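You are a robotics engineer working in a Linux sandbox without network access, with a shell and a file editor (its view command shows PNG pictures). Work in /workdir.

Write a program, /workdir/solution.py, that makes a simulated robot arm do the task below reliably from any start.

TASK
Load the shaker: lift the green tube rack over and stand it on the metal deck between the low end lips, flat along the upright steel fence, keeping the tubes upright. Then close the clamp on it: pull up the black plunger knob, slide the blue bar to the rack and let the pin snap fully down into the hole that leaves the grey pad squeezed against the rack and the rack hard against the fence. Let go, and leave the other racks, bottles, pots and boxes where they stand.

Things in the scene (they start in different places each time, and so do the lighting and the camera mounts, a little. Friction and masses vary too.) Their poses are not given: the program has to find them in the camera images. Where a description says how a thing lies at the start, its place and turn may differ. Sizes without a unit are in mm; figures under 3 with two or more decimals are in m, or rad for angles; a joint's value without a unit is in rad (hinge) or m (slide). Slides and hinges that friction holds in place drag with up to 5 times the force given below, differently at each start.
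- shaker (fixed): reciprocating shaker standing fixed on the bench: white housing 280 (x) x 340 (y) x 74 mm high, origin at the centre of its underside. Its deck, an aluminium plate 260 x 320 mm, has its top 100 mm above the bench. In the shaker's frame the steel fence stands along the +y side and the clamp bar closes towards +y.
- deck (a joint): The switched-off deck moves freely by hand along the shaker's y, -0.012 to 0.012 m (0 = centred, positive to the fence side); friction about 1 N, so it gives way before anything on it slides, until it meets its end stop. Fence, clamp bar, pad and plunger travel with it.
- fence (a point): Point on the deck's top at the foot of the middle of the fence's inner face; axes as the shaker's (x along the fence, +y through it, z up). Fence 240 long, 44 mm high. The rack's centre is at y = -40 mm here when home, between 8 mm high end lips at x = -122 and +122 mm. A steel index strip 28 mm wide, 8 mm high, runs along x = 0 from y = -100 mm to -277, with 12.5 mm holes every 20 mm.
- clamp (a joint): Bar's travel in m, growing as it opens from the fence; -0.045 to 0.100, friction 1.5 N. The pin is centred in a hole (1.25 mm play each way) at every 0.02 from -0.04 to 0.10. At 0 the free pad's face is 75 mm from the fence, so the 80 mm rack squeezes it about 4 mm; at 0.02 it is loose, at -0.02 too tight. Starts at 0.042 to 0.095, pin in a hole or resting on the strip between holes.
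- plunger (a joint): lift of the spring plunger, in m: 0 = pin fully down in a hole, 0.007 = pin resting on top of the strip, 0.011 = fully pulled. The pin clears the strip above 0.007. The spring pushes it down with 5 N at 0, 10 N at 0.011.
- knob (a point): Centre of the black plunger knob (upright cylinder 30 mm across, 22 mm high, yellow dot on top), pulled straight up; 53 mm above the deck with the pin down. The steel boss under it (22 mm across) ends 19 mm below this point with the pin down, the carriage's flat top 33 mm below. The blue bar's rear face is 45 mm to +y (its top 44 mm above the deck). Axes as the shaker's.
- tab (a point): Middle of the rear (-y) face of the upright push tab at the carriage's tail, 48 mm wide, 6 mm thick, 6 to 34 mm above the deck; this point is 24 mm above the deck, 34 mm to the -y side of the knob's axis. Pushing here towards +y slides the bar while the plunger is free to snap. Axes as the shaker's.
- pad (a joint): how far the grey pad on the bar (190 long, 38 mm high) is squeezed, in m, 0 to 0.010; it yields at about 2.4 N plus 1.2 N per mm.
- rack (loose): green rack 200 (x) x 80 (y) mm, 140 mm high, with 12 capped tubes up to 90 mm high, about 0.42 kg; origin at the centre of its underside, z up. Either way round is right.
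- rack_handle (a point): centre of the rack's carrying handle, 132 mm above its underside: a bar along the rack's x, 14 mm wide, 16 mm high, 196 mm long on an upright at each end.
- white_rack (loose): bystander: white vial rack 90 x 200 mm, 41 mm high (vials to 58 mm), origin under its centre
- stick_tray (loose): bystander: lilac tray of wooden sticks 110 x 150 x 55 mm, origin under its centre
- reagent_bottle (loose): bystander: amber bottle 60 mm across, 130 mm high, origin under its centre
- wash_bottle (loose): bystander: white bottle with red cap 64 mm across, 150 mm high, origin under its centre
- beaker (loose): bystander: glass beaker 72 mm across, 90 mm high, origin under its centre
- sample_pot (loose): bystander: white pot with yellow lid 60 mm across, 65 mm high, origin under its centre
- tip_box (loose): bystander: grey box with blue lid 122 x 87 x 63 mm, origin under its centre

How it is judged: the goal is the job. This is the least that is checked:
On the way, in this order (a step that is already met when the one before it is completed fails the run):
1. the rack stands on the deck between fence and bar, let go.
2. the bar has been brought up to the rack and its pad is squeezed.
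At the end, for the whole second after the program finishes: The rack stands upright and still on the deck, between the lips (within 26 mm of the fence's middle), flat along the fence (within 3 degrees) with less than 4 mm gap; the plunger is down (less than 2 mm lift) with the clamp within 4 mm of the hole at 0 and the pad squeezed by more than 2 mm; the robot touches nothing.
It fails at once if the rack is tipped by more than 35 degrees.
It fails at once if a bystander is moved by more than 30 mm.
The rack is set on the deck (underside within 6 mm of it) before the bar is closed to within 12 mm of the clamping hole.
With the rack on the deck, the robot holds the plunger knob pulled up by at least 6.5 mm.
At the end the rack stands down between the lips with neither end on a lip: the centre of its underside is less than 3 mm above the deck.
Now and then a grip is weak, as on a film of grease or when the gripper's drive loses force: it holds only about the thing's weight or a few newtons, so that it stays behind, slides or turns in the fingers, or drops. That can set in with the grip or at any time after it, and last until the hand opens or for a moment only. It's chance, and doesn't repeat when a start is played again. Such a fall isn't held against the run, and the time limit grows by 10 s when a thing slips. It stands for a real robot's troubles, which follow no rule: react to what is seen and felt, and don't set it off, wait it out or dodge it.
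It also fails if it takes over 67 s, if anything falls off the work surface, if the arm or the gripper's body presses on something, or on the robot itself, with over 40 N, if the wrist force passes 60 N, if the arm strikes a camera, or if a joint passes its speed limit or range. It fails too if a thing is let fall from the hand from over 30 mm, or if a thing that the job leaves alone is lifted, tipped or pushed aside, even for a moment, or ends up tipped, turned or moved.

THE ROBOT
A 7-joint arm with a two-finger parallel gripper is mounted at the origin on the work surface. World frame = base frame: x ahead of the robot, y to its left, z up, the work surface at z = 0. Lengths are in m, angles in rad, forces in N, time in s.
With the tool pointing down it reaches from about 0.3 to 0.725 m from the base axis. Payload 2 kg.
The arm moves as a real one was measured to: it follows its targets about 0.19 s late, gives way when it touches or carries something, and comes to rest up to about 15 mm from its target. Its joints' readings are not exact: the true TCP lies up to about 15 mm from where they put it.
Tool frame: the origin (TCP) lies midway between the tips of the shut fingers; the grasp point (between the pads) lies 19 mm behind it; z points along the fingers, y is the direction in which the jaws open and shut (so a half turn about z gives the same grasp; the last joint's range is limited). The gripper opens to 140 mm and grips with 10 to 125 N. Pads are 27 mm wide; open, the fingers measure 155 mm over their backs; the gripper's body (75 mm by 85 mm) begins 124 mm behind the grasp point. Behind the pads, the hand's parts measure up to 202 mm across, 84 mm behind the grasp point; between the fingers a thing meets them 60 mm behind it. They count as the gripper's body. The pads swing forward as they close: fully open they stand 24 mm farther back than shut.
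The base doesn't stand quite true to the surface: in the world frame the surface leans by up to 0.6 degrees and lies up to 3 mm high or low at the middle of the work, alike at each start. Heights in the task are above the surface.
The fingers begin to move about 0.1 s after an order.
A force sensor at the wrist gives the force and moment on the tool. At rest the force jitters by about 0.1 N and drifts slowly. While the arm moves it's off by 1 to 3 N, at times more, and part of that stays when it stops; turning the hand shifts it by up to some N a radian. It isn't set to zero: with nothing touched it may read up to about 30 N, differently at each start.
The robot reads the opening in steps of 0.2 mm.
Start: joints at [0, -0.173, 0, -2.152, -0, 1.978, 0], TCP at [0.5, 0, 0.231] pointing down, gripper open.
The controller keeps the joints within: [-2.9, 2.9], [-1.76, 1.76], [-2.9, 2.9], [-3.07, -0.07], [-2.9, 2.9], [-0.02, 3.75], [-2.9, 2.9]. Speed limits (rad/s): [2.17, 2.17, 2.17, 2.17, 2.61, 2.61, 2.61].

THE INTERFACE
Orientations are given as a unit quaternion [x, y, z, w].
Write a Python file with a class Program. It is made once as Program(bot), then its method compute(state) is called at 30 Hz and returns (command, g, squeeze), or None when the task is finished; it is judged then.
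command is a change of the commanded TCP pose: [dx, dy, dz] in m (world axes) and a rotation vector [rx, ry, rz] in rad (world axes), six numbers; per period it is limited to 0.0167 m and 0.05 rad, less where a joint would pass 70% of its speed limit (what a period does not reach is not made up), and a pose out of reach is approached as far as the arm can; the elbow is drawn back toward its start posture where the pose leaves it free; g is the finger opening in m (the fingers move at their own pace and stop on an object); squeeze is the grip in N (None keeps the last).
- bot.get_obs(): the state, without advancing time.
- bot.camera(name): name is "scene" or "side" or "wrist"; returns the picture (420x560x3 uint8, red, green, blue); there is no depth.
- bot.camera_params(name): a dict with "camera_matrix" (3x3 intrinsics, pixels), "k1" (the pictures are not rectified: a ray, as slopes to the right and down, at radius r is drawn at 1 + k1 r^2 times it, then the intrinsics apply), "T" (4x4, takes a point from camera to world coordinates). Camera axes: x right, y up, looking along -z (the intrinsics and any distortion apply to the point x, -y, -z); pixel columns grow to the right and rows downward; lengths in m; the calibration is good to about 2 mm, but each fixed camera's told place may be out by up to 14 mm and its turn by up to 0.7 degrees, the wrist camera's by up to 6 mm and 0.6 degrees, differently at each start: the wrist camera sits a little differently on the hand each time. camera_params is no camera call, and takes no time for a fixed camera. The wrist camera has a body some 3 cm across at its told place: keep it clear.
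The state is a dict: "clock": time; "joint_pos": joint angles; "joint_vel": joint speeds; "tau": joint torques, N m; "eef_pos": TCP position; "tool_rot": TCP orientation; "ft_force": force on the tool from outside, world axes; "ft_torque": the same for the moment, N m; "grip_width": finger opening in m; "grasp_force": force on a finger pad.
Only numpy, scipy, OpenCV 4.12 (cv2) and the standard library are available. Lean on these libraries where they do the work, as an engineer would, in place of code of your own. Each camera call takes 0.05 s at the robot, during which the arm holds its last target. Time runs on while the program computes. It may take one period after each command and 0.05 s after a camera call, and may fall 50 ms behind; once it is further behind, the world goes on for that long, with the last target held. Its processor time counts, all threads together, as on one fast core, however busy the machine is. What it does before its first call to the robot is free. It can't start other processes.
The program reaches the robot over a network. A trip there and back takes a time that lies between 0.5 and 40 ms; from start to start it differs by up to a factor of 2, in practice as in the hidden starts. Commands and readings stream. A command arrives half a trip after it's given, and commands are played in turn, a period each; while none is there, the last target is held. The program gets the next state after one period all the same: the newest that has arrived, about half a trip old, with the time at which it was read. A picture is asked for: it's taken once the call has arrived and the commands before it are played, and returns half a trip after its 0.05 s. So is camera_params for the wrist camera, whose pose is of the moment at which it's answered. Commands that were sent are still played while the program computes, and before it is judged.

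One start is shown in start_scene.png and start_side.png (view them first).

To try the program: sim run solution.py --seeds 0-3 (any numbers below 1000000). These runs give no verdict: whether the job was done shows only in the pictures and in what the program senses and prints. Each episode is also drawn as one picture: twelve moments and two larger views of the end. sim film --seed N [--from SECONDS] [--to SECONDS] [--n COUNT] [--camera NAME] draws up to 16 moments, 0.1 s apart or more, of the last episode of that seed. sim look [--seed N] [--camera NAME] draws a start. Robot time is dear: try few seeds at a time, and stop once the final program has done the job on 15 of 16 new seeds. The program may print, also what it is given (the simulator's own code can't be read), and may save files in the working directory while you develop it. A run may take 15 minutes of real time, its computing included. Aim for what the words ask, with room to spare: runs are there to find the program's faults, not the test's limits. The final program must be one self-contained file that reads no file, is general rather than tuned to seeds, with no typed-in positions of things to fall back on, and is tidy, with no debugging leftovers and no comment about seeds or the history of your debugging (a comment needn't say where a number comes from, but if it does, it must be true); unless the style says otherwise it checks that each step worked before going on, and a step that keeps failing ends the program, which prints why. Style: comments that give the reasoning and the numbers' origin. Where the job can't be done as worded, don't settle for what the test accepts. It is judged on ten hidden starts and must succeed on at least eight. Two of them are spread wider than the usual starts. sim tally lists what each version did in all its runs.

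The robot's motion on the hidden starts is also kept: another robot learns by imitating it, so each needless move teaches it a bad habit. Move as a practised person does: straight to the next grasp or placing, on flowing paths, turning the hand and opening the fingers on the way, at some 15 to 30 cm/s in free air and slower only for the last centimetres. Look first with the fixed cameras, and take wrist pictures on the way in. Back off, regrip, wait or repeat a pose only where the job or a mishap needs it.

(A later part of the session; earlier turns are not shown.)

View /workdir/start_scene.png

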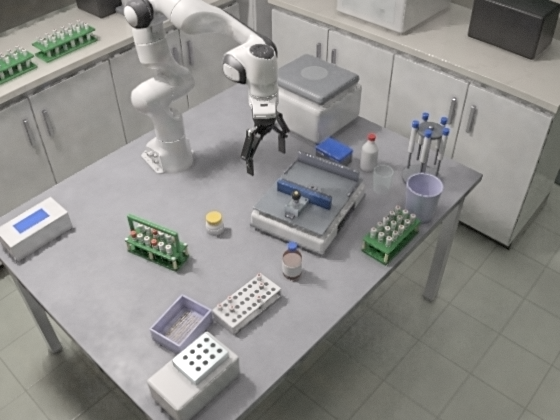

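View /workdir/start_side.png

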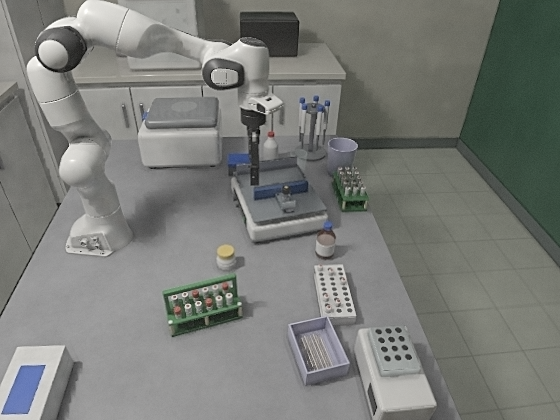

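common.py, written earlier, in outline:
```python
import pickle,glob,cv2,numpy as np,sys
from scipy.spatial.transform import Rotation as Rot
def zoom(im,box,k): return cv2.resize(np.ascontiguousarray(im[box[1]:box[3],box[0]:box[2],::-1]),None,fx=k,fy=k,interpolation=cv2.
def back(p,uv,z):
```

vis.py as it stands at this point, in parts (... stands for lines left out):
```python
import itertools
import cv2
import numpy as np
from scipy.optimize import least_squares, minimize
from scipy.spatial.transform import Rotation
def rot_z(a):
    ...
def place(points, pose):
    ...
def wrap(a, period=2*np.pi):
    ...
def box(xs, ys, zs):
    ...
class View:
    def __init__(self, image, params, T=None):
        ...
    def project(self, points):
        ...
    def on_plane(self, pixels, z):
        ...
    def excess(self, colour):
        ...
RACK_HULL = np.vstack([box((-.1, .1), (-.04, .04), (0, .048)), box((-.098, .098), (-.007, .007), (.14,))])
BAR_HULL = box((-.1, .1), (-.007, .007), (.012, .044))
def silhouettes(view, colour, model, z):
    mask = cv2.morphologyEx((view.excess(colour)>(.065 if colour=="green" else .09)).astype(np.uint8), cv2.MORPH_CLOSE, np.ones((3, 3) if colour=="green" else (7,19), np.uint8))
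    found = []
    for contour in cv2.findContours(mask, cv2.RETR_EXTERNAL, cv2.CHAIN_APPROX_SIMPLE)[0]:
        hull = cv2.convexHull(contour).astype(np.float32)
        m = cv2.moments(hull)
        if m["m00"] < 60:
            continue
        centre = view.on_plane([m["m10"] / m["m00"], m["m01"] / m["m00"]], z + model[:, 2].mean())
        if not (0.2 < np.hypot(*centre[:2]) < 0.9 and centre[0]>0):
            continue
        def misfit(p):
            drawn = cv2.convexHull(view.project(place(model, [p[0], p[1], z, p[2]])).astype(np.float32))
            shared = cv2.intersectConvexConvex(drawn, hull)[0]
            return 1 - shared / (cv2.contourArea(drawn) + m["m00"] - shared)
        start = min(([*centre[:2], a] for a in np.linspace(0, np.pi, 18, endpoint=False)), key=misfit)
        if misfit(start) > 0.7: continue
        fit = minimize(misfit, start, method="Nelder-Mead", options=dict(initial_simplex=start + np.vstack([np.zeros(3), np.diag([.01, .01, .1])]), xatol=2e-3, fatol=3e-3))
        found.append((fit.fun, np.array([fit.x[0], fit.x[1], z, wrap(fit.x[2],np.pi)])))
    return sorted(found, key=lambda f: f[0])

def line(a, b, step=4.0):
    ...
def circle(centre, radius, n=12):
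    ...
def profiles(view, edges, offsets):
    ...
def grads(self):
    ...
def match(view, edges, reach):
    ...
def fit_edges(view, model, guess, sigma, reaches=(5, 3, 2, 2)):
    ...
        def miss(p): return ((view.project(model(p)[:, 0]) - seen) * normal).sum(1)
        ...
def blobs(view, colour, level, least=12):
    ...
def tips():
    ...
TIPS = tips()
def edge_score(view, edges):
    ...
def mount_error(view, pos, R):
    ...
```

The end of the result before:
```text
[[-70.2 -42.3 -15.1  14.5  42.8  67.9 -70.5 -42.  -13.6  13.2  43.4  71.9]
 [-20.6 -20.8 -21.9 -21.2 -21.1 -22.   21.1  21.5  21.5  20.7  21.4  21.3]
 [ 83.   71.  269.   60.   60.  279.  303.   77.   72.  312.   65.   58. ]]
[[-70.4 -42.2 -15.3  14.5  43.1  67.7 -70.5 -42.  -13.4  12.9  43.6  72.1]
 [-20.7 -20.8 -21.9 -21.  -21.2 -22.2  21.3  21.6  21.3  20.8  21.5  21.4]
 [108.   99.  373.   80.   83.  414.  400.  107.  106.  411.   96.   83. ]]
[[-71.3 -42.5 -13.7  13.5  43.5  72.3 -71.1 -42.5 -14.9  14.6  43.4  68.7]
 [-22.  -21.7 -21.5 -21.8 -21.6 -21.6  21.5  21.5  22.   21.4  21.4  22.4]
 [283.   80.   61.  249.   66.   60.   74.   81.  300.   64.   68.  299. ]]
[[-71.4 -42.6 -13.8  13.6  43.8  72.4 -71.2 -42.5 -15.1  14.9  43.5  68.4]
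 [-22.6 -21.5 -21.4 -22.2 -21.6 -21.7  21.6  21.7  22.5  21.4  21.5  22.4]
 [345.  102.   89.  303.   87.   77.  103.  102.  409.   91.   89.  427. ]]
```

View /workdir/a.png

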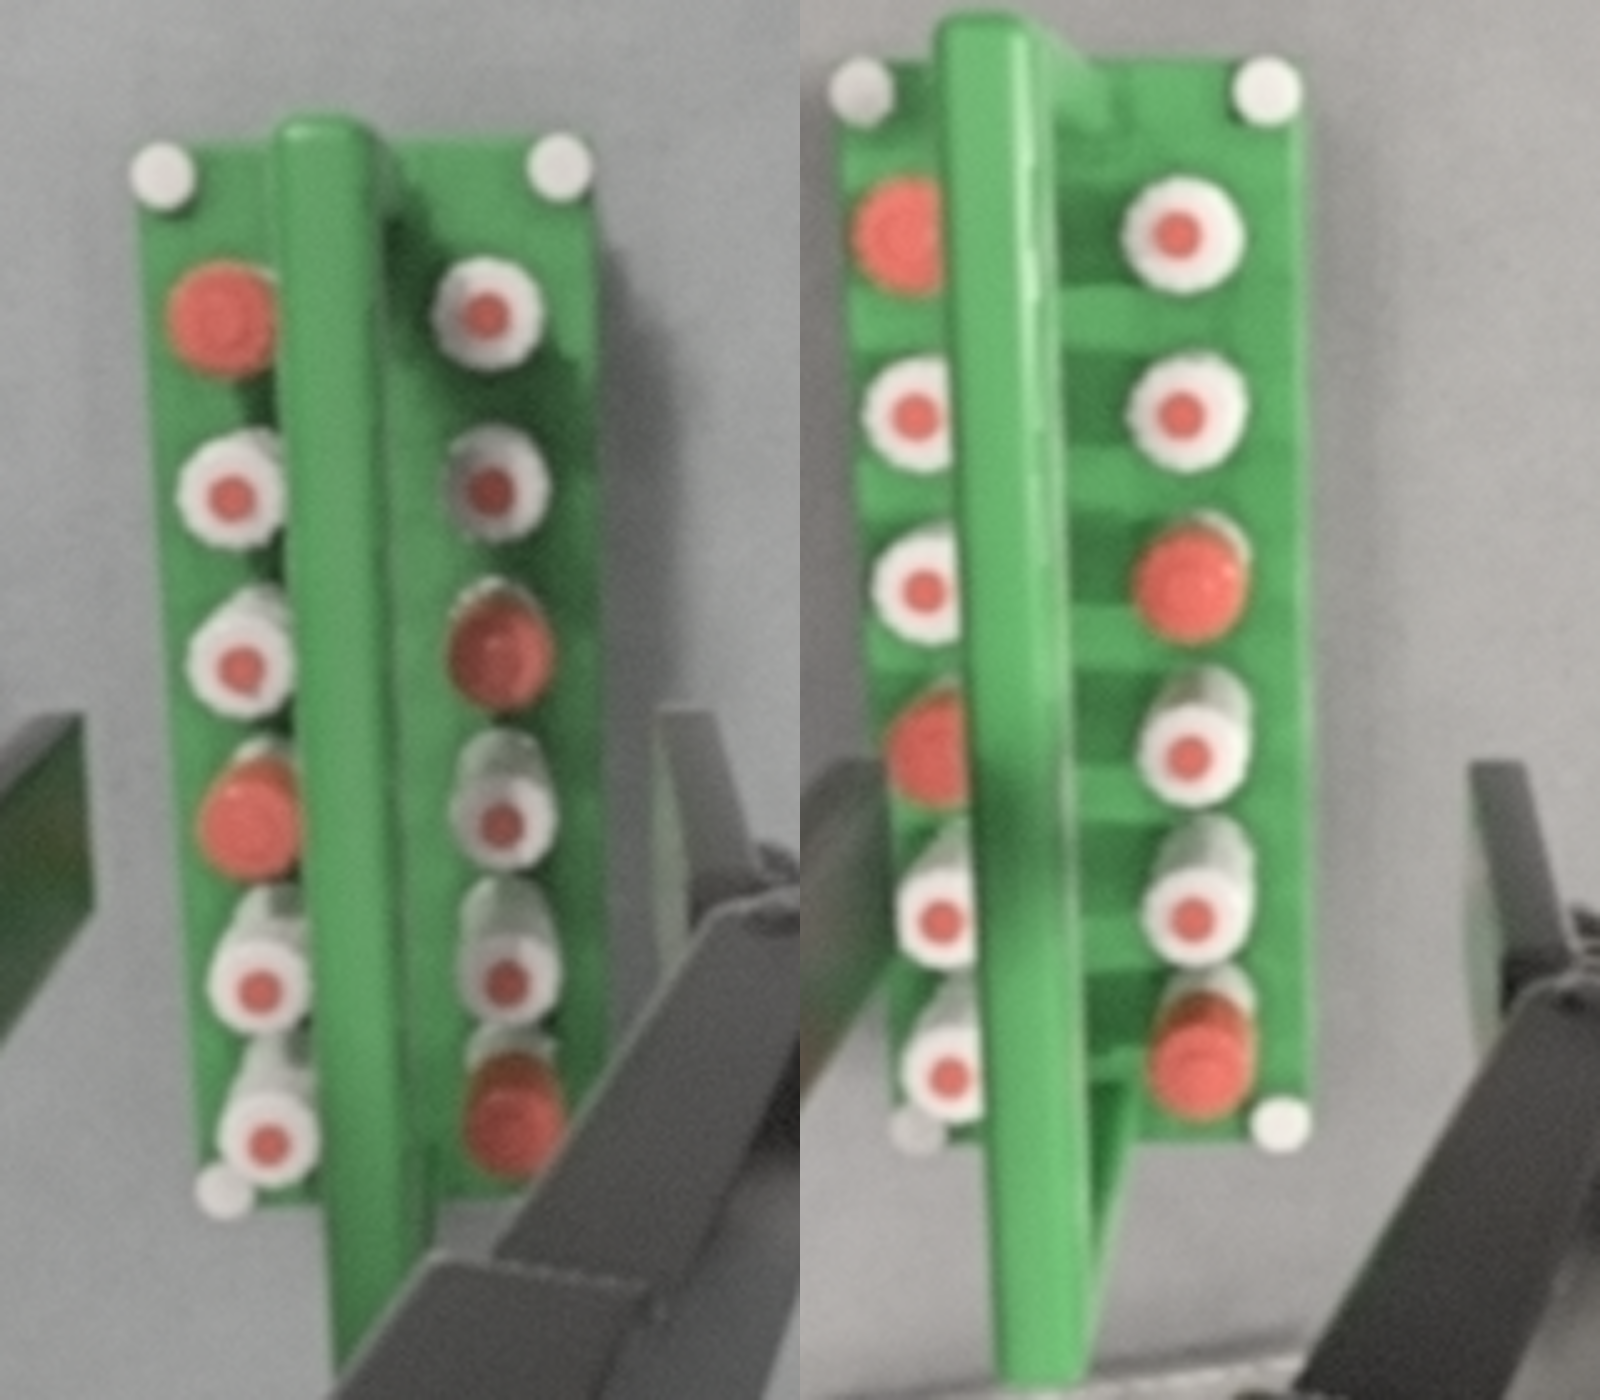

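```bash
cd /workdir; cat > part_vision.py <<'E'
"""Load the tube rack onto the shaker and close the clamp on it.

The fixed cameras find the rack and the blue bar to a few centimetres. Wrist pictures taken on
the way in are matched to edge models of the parts, which places them relative to the hand, so
that most of the arm's own position error drops out. The contacts (rack on the deck, plunger at
its stop, pin in its hole) are found by force.

Poses are arrays [x, y, z, yaw] or [x, y, z, yaw, lean about x, lean about y], in m and rad.
"""
import itertools
from collections import deque
from functools import cached_property

import cv2
import numpy as np
from scipy.optimize import minimize
from scipy.spatial.transform import Rotation

cv2.setNumThreads(1)  # the time of all threads is charged, so more of them gain nothing

MM = 0.001
PERIOD = 1 / 30

# Sizes from the task description.
DECK_HEIGHT = 100 * MM
HOME_Y = -40 * MM          # the rack's centre when it lies against the fence
PIN_ON_STRIP = 7 * MM      # plunger lift with the pin resting between holes
KNOB_DIAMETER = 30 * MM
HANDLE_WIDTH = 14 * MM
# Measured in wrist pictures: the hole at clamp = 0 lies this far from the fence.
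HOLE_Y = -150 * MM


class Failed(Exception):
    """A step did not work; the text says why."""


# ---------------------------------------------------------------------------------- geometry

def wrap(angle, period=2 * np.pi):
    return (angle + period / 2) % period - period / 2


def rotation(pose):
    """Rotation matrix of a pose: its yaw, then its lean if it has one."""
    c, s = np.cos(pose[3]), np.sin(pose[3])
    turn = np.array([[c, -s, 0], [s, c, 0], [0, 0, 1]])
    if len(pose) < 6:
        return turn
    return cv2.Rodrigues(np.array([pose[4], pose[5], 0.0]))[0] @ turn


def place(points, pose):
    """Points given in a thing's frame, in the world."""
    return np.asarray(points) @ rotation(pose).T + pose[:3]


def local(point, pose):
    """A world point in a thing's frame."""
    return (np.asarray(point)[:3] - pose[:3]) @ rotation(pose)


def grid(*axes):
    return np.array(list(itertools.product(*axes)), float)


def line(a, b, step=5):
    """Samples of the straight edge a-b (mm): pairs of a point and one 1 mm farther along."""
    a, b = np.array(a, float), np.array(b, float)
    length = np.linalg.norm(b - a)
    count = max(2, int(length / step))
    points = a + (b - a) * ((np.arange(count) + 0.5) / count)[:, None]
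    return np.stack([points, points + (b - a) / length], axis=1) * MM


def circle(centre, radius, count):
    """Samples of a level circle (mm), in the same form as line()."""
    a = np.linspace(0, 2 * np.pi, count, endpoint=False)
    points = centre + radius * np.column_stack([np.cos(a), np.sin(a), 0 * a])
    return np.stack([points, points + np.column_stack([-np.sin(a), np.cos(a), 0 * a])], axis=1) * MM


# ------------------------------------------------------------------------------------ models
# In mm. Sizes that the task description does not give were measured in wrist pictures.

# Outline of the fully open fingertips in the tool frame.
TIP_EDGES = np.vstack([edge for s in (-1, 1) for edge in (
    line((-12.5, 70 * s, -24), (12.5, 70 * s, -24), 1.5),
    line((-13, 71 * s, -24), (-13, 76 * s, -24), 1),
    line((12.5, 70 * s, -25), (12.5, 70 * s, -49), 1.5),
    line((-12.5, 77 * s, -25), (-12.5, 77 * s, -49), 1.5))])

# The rack: two rows of six tubes. Four caps are red, the others white with a red dot.
TUBES = grid(np.arange(-70, 71, 28), (-21, 21), (90,))
RED_CAP = np.isin(TUBES[:, 0] * np.sign(TUBES[:, 1]), (-14, 70))
RACK_HULL = np.vstack([grid((-100, 100), (-40, 40), (0, 48)),
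                       grid((-98, 98), (-7, 7), (140,))]) * MM
RACK_EDGES = np.vstack(
    [circle(tube, 3.4, 8) for tube in TUBES[~RED_CAP]]
    + [circle(tube - (0, 0, 2), 8.5, 8) for tube in TUBES]
    + [circle(stud, 5.5, 8) for stud in grid((-95, 95), (-35, 35), (52,))]
    + [line((-88, y, 48), (88, y, 48), 8) for y in (-40, 40)]
    + [line((x, -28, 48), (x, 28, 48)) for x in (-100, 100)]
    + [line((x, -5, 139), (x, 5, 139), 2) for x in (-98, 98)])
HANDLE_TOP = grid(np.arange(-90, 91, 20), (0,), (140,)) * MM

# The deck in the fence's frame: its rim, the fence, the end lips and the index strip.
DECK_EDGES = np.vstack(
    [line((x, -288, 0), (x, 28, 0), 7) for x in (-130, 130)]
    + [line((-128, -290, 0), (128, -290, 0))]
    + [line((-118, y, z), (118, y, z), 7) for y, z in ((0, 0), (0, 44), (8, 44))]
    + [line((x, -85, 8), (x, -2, 8), 7) for x in (-126, -122, 122, 126)])
STRIP_EDGES = np.vstack(
    [line((-13, y, 8), (13, y, 8), 3) for y in (-277, -100)]
    + [line((x, -275, 8), (x, -102, 8)) for x in (-14, 14)]
    + [circle((0, y, 8), 6, 10) for y in range(-250, -109, 20)])

# The carriage, from the deck's top under the knob's axis: bar, pad, sides, screws and tab.
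BAR_Y = 52 * MM
BAR_HULL = grid((-102, 102), (-10, 10), (6, 46)) * MM  # about the bar; 2-3 mm of colour bleed
CARRIAGE_EDGES = np.vstack(
    [line((-98, y, 44), (98, y, 44)) for y in (45, 59)]
    + [line((x, 46, 44), (x, 58, 44), 2) for x in (-100, 100)]
    + [line((x, -26, 20), (x, 43, 20)) for x in (-24, 24)]
    + [circle((x, 34, 20), 3.3, 8) for x in (-18, 18)]
    + [line((-22, y, 34), (22, y, 34), 4) for y in (-34, -28)])
DOT_HEIGHT = 64 * MM
KNOB_EDGES = np.vstack([circle((0, 0, 64), 14.5, 16), circle((0, 0, 64), 6.2, 20)])


# ------------------------------------------------------------------------------------ vision

class View:
    """A picture with the calibration and pose of the camera that took it."""

    def __init__(self, image, params, camera_to_world=None):
        pose = params["T"] if camera_to_world is None else camera_to_world
        matrix = params["camera_matrix"]
        self.image = image
        self.focal, self.centre, self.k1 = np.diag(matrix)[:2], matrix[:2, 2], params["k1"]
        self.axes, self.origin = pose[:3, :3] * [1, -1, -1], pose[:3, 3]

    def project(self, points):
        p = (points - self.origin) @ self.axes
        slope = p[..., :2] / np.maximum(p[..., 2:], MM)
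        # Far outside the picture the distortion formula would fold back, hence the cap.
        r2 = np.minimum((slope ** 2).sum(-1, keepdims=True), 1.5)
        return slope * (1 + self.k1 * r2) * self.focal + self.centre

    def on_plane(self, pixels, z):
        """Where the rays through these pixels meet the level plane at height z."""
        drawn = slope = (np.asarray(pixels) - self.centre) / self.focal
        for _ in range(6):
            slope = drawn / (1 + self.k1 * (slope ** 2).sum(-1, keepdims=True))
        ray = np.concatenate([slope, np.ones_like(slope[..., :1])], axis=-1) @ self.axes.T
        return self.origin + ray * (z - self.origin[2]) / ray[..., 2:]

    @cached_property
    def balanced(self):
        """Colour planes with the light's tint taken out (most of the room is grey)."""
        grey = np.median(self.image[::8, ::8].reshape(-1, 3), axis=0) + 1
        return [plane * np.float32(grey.mean() / level)
                for plane, level in zip(cv2.split(self.image), grey)]

    def excess(self, colour):
        """How far a colour stands out, per pixel: 0 on grey. The 30 damps noise in shadows."""
        r, g, b = self.balanced
        if colour == "yellow":
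            high, low = np.minimum(r, g), b
        else:
            high, *others = {"red": (r, g, b), "green": (g, r, b), "blue": (b, r, g)}[colour]
            low = np.maximum(*others)
        return (high - low) / (high + 30)

    @cached_property
    def gradients(self):
        soft = cv2.GaussianBlur(self.image.astype(np.float32), (0, 0), 0.8)
        return [cv2.Sobel(soft, cv2.CV_32F, dx, 1 - dx, scale=1 / 8) for dx in (1, 0)]

    def edge_profiles(self, edges, offsets):
        """Pixels and normals of model edges, and the like-directed contrast at offsets (px)."""
        pixels = self.project(edges)
        at, along = pixels[:, 0], pixels[:, 1] - pixels[:, 0]
        along /= np.linalg.norm(along, axis=1, keepdims=True) + 1e-9
        normal = along[:, ::-1] * [1, -1]
        where = at[:, None] + normal[:, None] * offsets[:, None]
        gx, gy = (sample(g, where) for g in self.gradients)
        across, lengthwise = (np.linalg.norm(gx * d[:, :1, None] + gy * d[:, 1:, None], axis=2)
                              for d in (normal, along))
        return at, normal, np.maximum(across - lengthwise, 0)

    def edge_scores(self, candidates):
        """Contrast along each of several placed models; capped, so that glints cannot win."""
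        candidates = np.asarray(candidates)
        contrast = self.edge_profiles(candidates.reshape(-1, 2, 3), np.zeros(1))[2]
        return np.sqrt(np.minimum(contrast, 25)).reshape(len(candidates), -1).sum(axis=1)

    def match_edges(self, edges, reach):
        """The picture's edge within `reach` px of each model sample, and a weight for it."""
        offsets = np.arange(-reach - 0.5, reach + 0.6, 0.5)
        at, normal, c = self.edge_profiles(edges, offsets)
        peaks = (c[:, 1:-1] >= c[:, :-2]) & (c[:, 1:-1] > c[:, 2:])
        nearness = np.exp(-0.5 * (offsets[1:-1] / reach) ** 2)
        best = np.argmax(peaks * np.sqrt(c[:, 1:-1]) * nearness, axis=1)
        rows = np.arange(len(best))
        before, top, after = (c[rows, best + k] for k in range(3))
        found = peaks[rows, best]
        vertex = found * 0.25 * (before - after) / np.minimum(before - 2 * top + after, -1e-6)
        weight = found * np.clip((top - 1) / 4, 0, 1)  # below 1 grey level per px it is noise
        return at + normal * (offsets[best + 1] + vertex)[:, None], normal, weight


def sample(image, pixels):
    """Interpolated values at an (n, m, 2) array of pixels; 0 outside the picture."""
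    return cv2.remap(image, pixels.astype(np.float32), None, cv2.INTER_LINEAR)


def fit_edges(view, model, guess, spread, reaches=(6, 4, 3, 2, 2)):
    """Adjust the parameters of model(p), held to guess +- spread, until it lies on the edges.

    Each round matches anew in a narrower band and solves the linearised problem with Cauchy
    weights, which ignore hidden and mismatched samples. Returns the parameters and each
    sample's support (0 to 1).
    """
    guess = np.array(guess, float)
    p, prior = guess.copy(), np.power(spread, -2.0)
    for reach in reaches:
        seen, normal, weight = view.match_edges(model(p), reach)

        def miss(params):
            return ((view.project(model(params)[:, 0]) - seen) * normal).sum(axis=1)

        r = miss(p)
        jacobian = np.column_stack([(miss(p + d) - r) / 1e-4 for d in np.eye(len(p)) * 1e-4])
        step = np.zeros(len(p))
        for _ in range(6):
            weighted = jacobian.T * weight / (1 + ((r + jacobian @ step) * 3 / reach) ** 2)
            step = np.linalg.solve(weighted @ jacobian + np.diag(prior),
                                   -weighted @ r - prior * (p - guess))
        p += step
    return p, weight * (np.abs(miss(p)) < 1)


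def fit_outlines(view, mask, hull_model, z):
    """(misfit, pose) for each patch of a mask within the arm's reach, for a model standing at z.

    The misfit is 1 - overlap / union of the convex outlines of the patch and of the model.
    """
    fits = []
    for contour in cv2.findContours(mask, cv2.RETR_EXTERNAL, cv2.CHAIN_APPROX_SIMPLE)[0]:
        hull = cv2.convexHull(contour).astype(np.float32)
        moments = cv2.moments(hull)
        area = moments["m00"]
        if area < 100:
            continue
        middle = np.array([moments["m10"], moments["m01"]]) / area
        x, y, _ = view.on_plane(middle, z + hull_model[:, 2].mean())
        if not 0.2 < np.hypot(x, y) < 0.85:
            continue

        def misfit(p):
            drawn = view.project(place(hull_model, [p[0], p[1], z, p[2]]))
            drawn = cv2.convexHull(drawn.astype(np.float32))
            shared = cv2.intersectConvexConvex(drawn, hull)[0]
            return 1 - shared / (cv2.contourArea(drawn) + area - shared)

        start = min(grid([x], [y], np.linspace(0, np.pi, 18, endpoint=False)), key=misfit)
        if misfit(start) < 0.65:
            simplex = start + np.vstack([np.zeros(3), np.diag([0.01, 0.01, 0.1])])
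            fit = minimize(misfit, start, method="Nelder-Mead",
                           options={"initial_simplex": simplex, "xatol": 4e-3, "fatol": 5e-3})
            fits.append((fit.fun, np.array([fit.x[0], fit.x[1], z, fit.x[2]])))
    return fits


def find_coarsely(views, colour, level, bridge, hull_model, heights, worst):
    """Pose (yaw modulo a half turn) of a coloured thing in the fixed cameras, or None.

    `bridge` (px) joins the parts of a patch that something stands in front of. Fits that agree
    between the cameras are averaged and preferred; one camera does if the other is blocked.
    """
    masks = [cv2.morphologyEx((view.excess(colour) > level).astype(np.uint8), cv2.MORPH_CLOSE,
                              np.ones(bridge, np.uint8)) for view in views]
    options = []
    for z in heights:
        first, second = (fit_outlines(v, m, hull_model, z) for v, m in zip(views, masks))
        options += [(misfit + 0.1, pose) for misfit, pose in first + second]
        for (misfit_a, a), (misfit_b, b) in itertools.product(first, second):
            apart = np.append(b[:3] - a[:3], wrap(b[3] - a[3], np.pi))
            # Each camera may be out by 14 mm plus 0.7 degrees at some 1.5 m.
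            if np.linalg.norm(apart[:2]) < 70 * MM and abs(apart[3]) < 0.3:
                options.append(((misfit_a + misfit_b) / 2, a + apart / 2))
    misfit, pose = min(options, key=lambda option: option[0], default=(1, None))
    return pose if misfit < worst else None


def find_rack(views, heights):
    # The right rack fits to about 0.1, the green rack without a handle no better than 0.3.
    pose = find_coarsely(views, "green", 0.065, (3, 3), RACK_HULL, heights, worst=0.28)
    if pose is None:
        raise Failed("the fixed cameras show no upright green rack with a handle")
    return pose


class Shaker:
    """Where the shaker's moving parts are: the carriage's pose, the clamp and the plunger."""

    def __init__(self, carriage, clamp, lift):
        self.carriage, self.clamp, self.lift = np.array(carriage), clamp, lift
        self.yaw = carriage[3]
        self.fence = np.append(place([0, clamp - HOLE_Y, 0], carriage), carriage[3:])


def find_shaker(views):
    """A rough Shaker from the blue bar; the clamp is taken as in the middle of its range."""
    bar = find_coarsely(views, "blue", 0.09, (7, 19), BAR_HULL, [DECK_HEIGHT], worst=0.42)
    if bar is None:
        raise Failed("the fixed cameras show no blue clamp bar")

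    def brightness(carriage):
        around = grid(*[np.arange(-20, 21, 5)] * 2, (55,)) * MM
        return sum(np.percentile(sample(v.balanced[2], v.project(place(around, carriage))[None]), 15)
                   for v in views)

    # The bar looks the same both ways round: the black knob tells which side is its rear.
    ways = [np.append(bar[:3], wrap(bar[3] + turn)) for turn in (0, np.pi)]
    carriage = min((np.append(place([0, -BAR_Y, 0], way), way[3]) for way in ways), key=brightness)
    return Shaker(carriage, 68 * MM, PIN_ON_STRIP / 2)


def measure_mount(view, position, axes):
    """By how much the wrist camera misplaces the open fingertips, in the tool frame."""
    def model(shift):
        return (TIP_EDGES + shift) @ axes.T + position

    # Up to 6 mm, plus 0.6 degrees over the 0.2 m to the tips.
    shifts = grid(*[np.arange(-8, 9, 1.5)] * 2, (-4, 0, 4)) * MM
    scores = np.concatenate([view.edge_scores(model(part[:, None, None]))
                             for part in np.array_split(shifts, 3)])
    shift, support = fit_edges(view, model, shifts[np.argmax(scores)], [5 * MM] * 3, (3, 2, 2))
    return shift if support.mean() > 0.4 else np.zeros(3)


def measure_rack(view, guess, reach, lean):
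    """The rack's pose with lean from a wrist picture, or None. It is sought `reach` around guess."""
    # The red dots fix the place; the green handle rules out being off by a row or a tube.
    red, green = (cv2.GaussianBlur(np.clip(view.excess(colour), 0, 0.2), (0, 0), 2)
                  for colour in ("red", "green"))
    shifts = grid(*[np.arange(-reach, reach + MM, 3 * MM)] * 2, (0,))
    starts = []
    for turn in np.arange(-0.12, 0.13, 0.04):
        pose = np.append(guess[:3], guess[3] + turn)
        score = sum(sample(plane, view.project(place(points, pose) + shifts[:, None])).sum(axis=1)
                    for plane, points in ((red, TUBES * MM), (green / 2, HANDLE_TOP)))
        starts.append((score.max(), np.r_[pose[:3] + shifts[score.argmax()], pose[3], 0, 0]))
    start = max(starts, key=lambda option: option[0])[1]
    pose, support = fit_edges(view, lambda p: place(RACK_EDGES, p), start,
                              [0.02, 0.02, 0.02, 0.1, lean, lean])
    return (pose if support.mean() > 0.3 else None), support


def measure_shaker(view, guess, clamps):
    """A Shaker from a wrist picture, or None. `clamps` is the range the clamp is sought in."""
    _, _, stats, centres = cv2.connectedComponentsWithStats(
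        (view.excess("yellow") > 0.15).astype(np.uint8))
    height = guess.carriage[2] + DOT_HEIGHT + guess.lift
    spots = view.on_plane(centres, height)
    off = np.linalg.norm(spots[:, :2] - guess.carriage[:2], axis=1)
    # The dot is about 13 mm across; the yellow lid of the sample pot is 60 mm.
    size = 2 * np.sqrt(stats[:, 4] / np.pi) * (view.origin[2] - height) / view.focal[0]
    dots = np.flatnonzero((size > 8 * MM) & (size < 20 * MM) & (off < 70 * MM))
    if not len(dots):
        return None, 0
    dot = centres[dots[np.argmin(np.abs(size[dots] - 13 * MM) + off[dots] / 20)]]

    def deck(edges, clamp):
        return edges + [0, clamp - HOLE_Y, 0]

    def fit(lift):
        z = guess.carriage[2]
        x, y, _ = view.on_plane(dot, z + DOT_HEIGHT + lift)
        # First the yaw from the carriage alone, then the clamp's travel from the deck.
        poses = grid([x], [y], [z], guess.yaw + np.arange(-0.15, 0.151, 0.01))
        pose = poses[np.argmax(view.edge_scores([place(CARRIAGE_EDGES, p) for p in poses]))]
        travels = np.arange(*clamps, MM)
        clamp = travels[np.argmax(view.edge_scores(
            [place(deck(DECK_EDGES, t), pose) for t in travels]))]
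        strip_y = deck(STRIP_EDGES, clamp)[:, 0, 1]
        bare = (strip_y < -38 * MM) | (strip_y > 80 * MM)  # not under the carriage or the pad
        fixed = np.vstack([DECK_EDGES, STRIP_EDGES[bare]])

        def model(p):
            return place(np.vstack([deck(fixed, p[6]), CARRIAGE_EDGES, KNOB_EDGES + [0, 0, p[7]]]), p)

        # The lean allows for the bench, the joints' readings and the camera: about 1 degree.
        p, support = fit_edges(view, model, [*pose, 0, 0, clamp, lift],
                               [0.02, 0.02, 0.02, 0.1, 0.012, 0.012, 0.02, 0.01])
        return support.mean(), Shaker(p[:6], p[6], p[7]), model(p), support

    support, shaker, *dbg = max((fit(lift) for lift in (0, PIN_ON_STRIP)), key=lambda option: option[0])
    return (shaker if support > 0.25 else None), dbg
E
cat > t4.py <<'E'
from common import *
from part_vision import *
import time
np.set_printoptions(precision=1)
def draw(v,E,s):
    im=zoom(v.image,(0,0,560,420),2)
    for u,o in zip(v.project(E[:,0]),s): cv2.circle(im,tuple(((u+.5)*2).astype(int)),1,(0,255,0) if o>.3 else (0,0,255),-1)
    return im
out=[]
for i,d in enumerate(D):
    t0=time.time()
    V=[View(*d[c]) for c in ('scene','side')]
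    r=find_rack(V,[0]);g=find_shaker(V);t1=time.time()
    st=d['st'];R=Rotation.from_quat(st['tool_rot']).as_matrix();v=View(*d['wrist'])
    e=measure_mount(v,st['eef_pos'],R); v.origin=v.origin-R@e;t2=time.time()
    s,dbg=measure_shaker(v,g,(.035,.102));t3=time.time()
    print(i,e*1e3,s.carriage*1e3,'q %.1f lift %.1f sup %.2f'%(s.clamp*1e3,s.lift*1e3,dbg[1].mean()),(s.carriage[:4]-g.carriage)*1e3,np.diff([t0,t1,t2,t3])*1e3)
    out.append(draw(v,*dbg)[60:760,300:])
cv2.imwrite('a.png',np.vstack([np.hstack(out[i:i+2]) for i in range(0,6,2)]))
out=[]
for f,k in (('3516',5),('3518',2)):
    log,pics=pickle.load(open('data/p1_%s.pk'%f,'rb'))
    V=[View(*D[k][c]) for c in ('scene','side')];r=find_rack(V,[0]);g=find_shaker(V)
    for j,(im,pp,a,b,c) in enumerate(pics):
        def pose(st):
            T=np.eye(4);T[:3,:3]=Rotation.from_quat(st['tool_rot']).as_matrix();T[:3,3]=st['eef_pos'];return T
        if j==0:
            M=np.linalg.inv(pose(c))@pp['T'];M[:3,3]-=measure_mount(View(im,pp),c['eef_pos'],pose(c)[:3,:3])
        v=View(im,pp,pose(b)@M);vel=(b['eef_pos']-a['eef_pos'])/(b['clock']-a['clock'])
        t0=time.time()
        if j in (1,2,3):
            p,s=measure_rack(v,r,.045,.012);print(j,p*1e3,s.mean().round(2),vel*1e3,time.time()-t0)
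            if j==3: out.append(cv2.resize(draw(v,place(RACK_EDGES,p),s)[140:760,300:640],None,fx=2.4,fy=2.4))
        else:
            s,dbg=measure_shaker(v,g,(.035,.102))
            if s: print(j,s.carriage*1e3,'q %.1f lift %.1f sup %.2f'%(s.clamp*1e3,s.lift*1e3,dbg[1].mean()),vel*1e3)
cv2.imwrite('b.png',np.hstack(out))
E
python3 t4.py
```

View /workdir/a.png

View /workdir/b.png

```text
0 [ 3.9 -0.3 -3.1] [589.1  68.3 101.   38.4 -36.7  -3.3] q 55.8 lift 7.6 sup 0.55 [ 16.7 -22.5   1.   49.1] [316.2 158.4 205.1]
1 [ 2.6  4.1 -3.3] [577.9  74.1 102.5 227.  -15.   -1. ] q 41.0 lift 6.0 sup 0.58 [-2.3 -2.7  2.5 19.8] [154.8  83.8 194.9]
2 [ 3.9 -0.4 -0. ] [ 529.2   -2.1  102.9 -209.   -17.4    4.1] q 76.8 lift 5.6 sup 0.62 [ -0.3 -26.9   2.9   4.8] [186.8  70.7 192. ]
3 [-0.4  0.3 -4.6] [543.4  30.5  98.9  44.1  -9.4  -3.9] q 47.0 lift 6.7 sup 0.65 [-2.7  5.3 -1.1 24.6] [226.9  75.6 198.4]
4 [-4.5 -0.9  0.9] [ 568.5    2.6  104.  -111.6  -28.6    3.7] q 95.8 lift 5.4 sup 0.59 [  9.2 -12.    4.    9.9] [177.2 101.4 196.8]
5 [-0.6  0.5  3.3] [ 573.2   28.6  102.2 -204.5  -16.8   -6.8] q 70.3 lift 7.0 sup 0.59 [ 20.4 -14.3   2.2   8.4] [231.1  77.6 192.5]
6 [ 0.7  1.7 -2.8] [ 562.4   54.1  100.  -127.7  -10.7   -6.3] q 66.3 lift 7.4 sup 0.56 [ 17.  -26.6  -0.   31.6] [172.9  83.2 196.1]
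7 [ 1.1 -0.7 -4.5] [562.3  35.1 102.9 -60.8 -18.3  -2.6] q 48.0 lift 6.6 sup 0.64 [  1.1 -19.2   2.9   5.8] [158.   79.8 194.7]
8 [ 2.3  3.  -1.5] [567.   43.8 103.1 139.2 -12.6  -1.1] q 67.3 lift 6.4 sup 0.60 [-13.4  14.    3.1  22.1] [139.   79.6 201.7]
9 [-0.6 -2.  -2.7] [598.2   1.5 103.  138.1 -25.1   7.7] q 65.6 lift 7.0 sup 0.64 [ 12.4 -20.5   3.   40.4] [230.8  62.1 188.5]
10 [3.5 4.4 1.4] [ 570.5  -22.   104.8 -174.6  -27.5    7.9] q 90.9 lift 5.7 sup 0.62 [  2.2 -40.7   4.8  36.9] [226.6  91.3 194.1]
11 [ 4.8 -1.3  2.6] [ 522.2   27.4  103.  -236.5   -9.3   -4.5] q 74.8 lift 6.2 sup 0.71 [12.4 -8.9  3.   8.7] [181.3  88.  252.8]
12 [-2.   1.3 -5.6] [ 532.3   36.9  104.8 -157.   -12.     6.6] q 82.8 lift 4.4 sup 0.47 [ 0.5 -5.9  4.8  3.4] [215.3  89.3 193.6]
13 [-0.3 -2.4 -2. ] [ 571.8   26.2  105.5 -121.   -26.6    5.5] q 95.4 lift 7.2 sup 0.55 [  2.5 -11.    5.5  24.9] [177.4  82.2 200.3]
14 [ 2.2 -0.7 -2.2] [600.8   7.7 102.1 182.7 -16.6  12.5] q 71.7 lift 6.4 sup 0.60 [ 13.8 -13.8   2.1  15.8] [188.5  95.2 191.3]
15 [-0.5  6.2 -4.8] [ 552.7   15.4  100.4 -225.5   -9.9   -8.2] q 92.6 lift 6.8 sup 0.60 [  1.5 -22.    0.4  27.6] [144.3  86.8 230.4]
0 [ 573.2   28.6  102.2 -204.5  -16.8   -6.8] q 70.3 lift 7.0 sup 0.59 [-0.1 -0.  -0.1]
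1 [ 553.  -427.9    3.7 2578.2  -34.4   -0.3] 0.59 [  37.1 -315.6  -19.1] 0.07159924507141113
2 [ 550.6 -411.8    3.8 2595.5  -34.6    5.5] 0.84 [ 3.8  3.9 -1. ] 0.07038998603820801
3 [ 550.4 -410.3    4.3 2596.9  -29.6   15. ] 0.81 [ 0.   0.  -0.8] 0.07731771469116211
4 [ 572.1   24.9   99.5 -209.5  -16.7   -6. ] q 70.1 lift 6.4 sup 0.78 [0.  1.  0.3]
5 [ 572.6   28.6   99.7 -209.8  -17.1   -6. ] q 70.2 lift 6.4 sup 0.78 [ 5.  62.4  0.1]
6 [ 577.1   43.   103.1 -209.2  -20.7  -12.2] q 70.8 lift 6.7 sup 0.75 [ 44.1 345.    1.1]
7 [ 579.5   37.3  105.4 -208.7  -21.1  -13.2] q 71.4 lift 7.8 sup 0.65 [ 32.1 210.6  -0.5]
8 [ 578.4   25.6  106.7 -211.6  -19.8  -12.6] q 71.0 lift 7.9 sup 0.64 [ 1.3 -2.4 -0.5]
9 [ 574.2   11.4   97.4 -208.5  -22.4  -10.1] q 71.5 lift 7.8 sup 0.73 [ -33.6 -251.6 -123.5]
10 [ 574.6   28.   103.4 -205.5  -20.3  -11.6] q 70.8 lift 6.2 sup 0.70 [-0.2  0.1 -0.4]
0 [ 529.2   -2.1  102.9 -209.   -17.3    4.2] q 76.8 lift 5.6 sup 0.62 [ 0.  0. -0.]
1 [ 536.1 -351.3    4.7 2898.6   -7.1    9.4] 0.55 [  56.3 -259.5  -18.7] 0.09810137748718262
2 [ 533.9 -339.8    4.2 2907.4  -29.7    0.6] 0.7 [ 1.5  1.9 -0.6] 0.09206199645996094
3 [ 533.1 -340.1    3.2 2908.2  -39.7   17.4] 0.73 [ 1.1  1.8 -0.5] 0.1027224063873291
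4 [ 528.    -5.   101.1 -213.5  -17.8    1.7] q 76.7 lift 5.4 sup 0.76 [0.2 1.1 0.3]
5 [ 526.3   -2.4  109.9 -210.1  -20.    23.6] q 74.5 lift -0.1 sup 0.63 [ 7.3 59.8 -0. ]
6 [ 532.5   13.9  102.7 -212.4  -14.5   -9.8] q 75.8 lift 9.3 sup 0.73 [ 42.8 333.    2.1]
7 [ 533.8    9.8  104.4 -213.1  -13.7   -8.7] q 76.0 lift 9.5 sup 0.63 [ 35.7 216.9  -2.6]
8 [ 532.1   -2.9  105.9 -216.2  -11.    -9.4] q 75.8 lift 9.0 sup 0.64 [ 0.3 -0.6 -0. ]
9 [ 528.5  -18.2   97.  -212.5  -23.    -9.8] q 76.6 lift 9.8 sup 0.64 [ -37.7 -242.3 -124.5]
10 [ 530.1   -2.   103.3 -209.   -17.6   -6. ] q 76.5 lift 7.6 sup 0.68 [-0.2  0.  -0.3]
```

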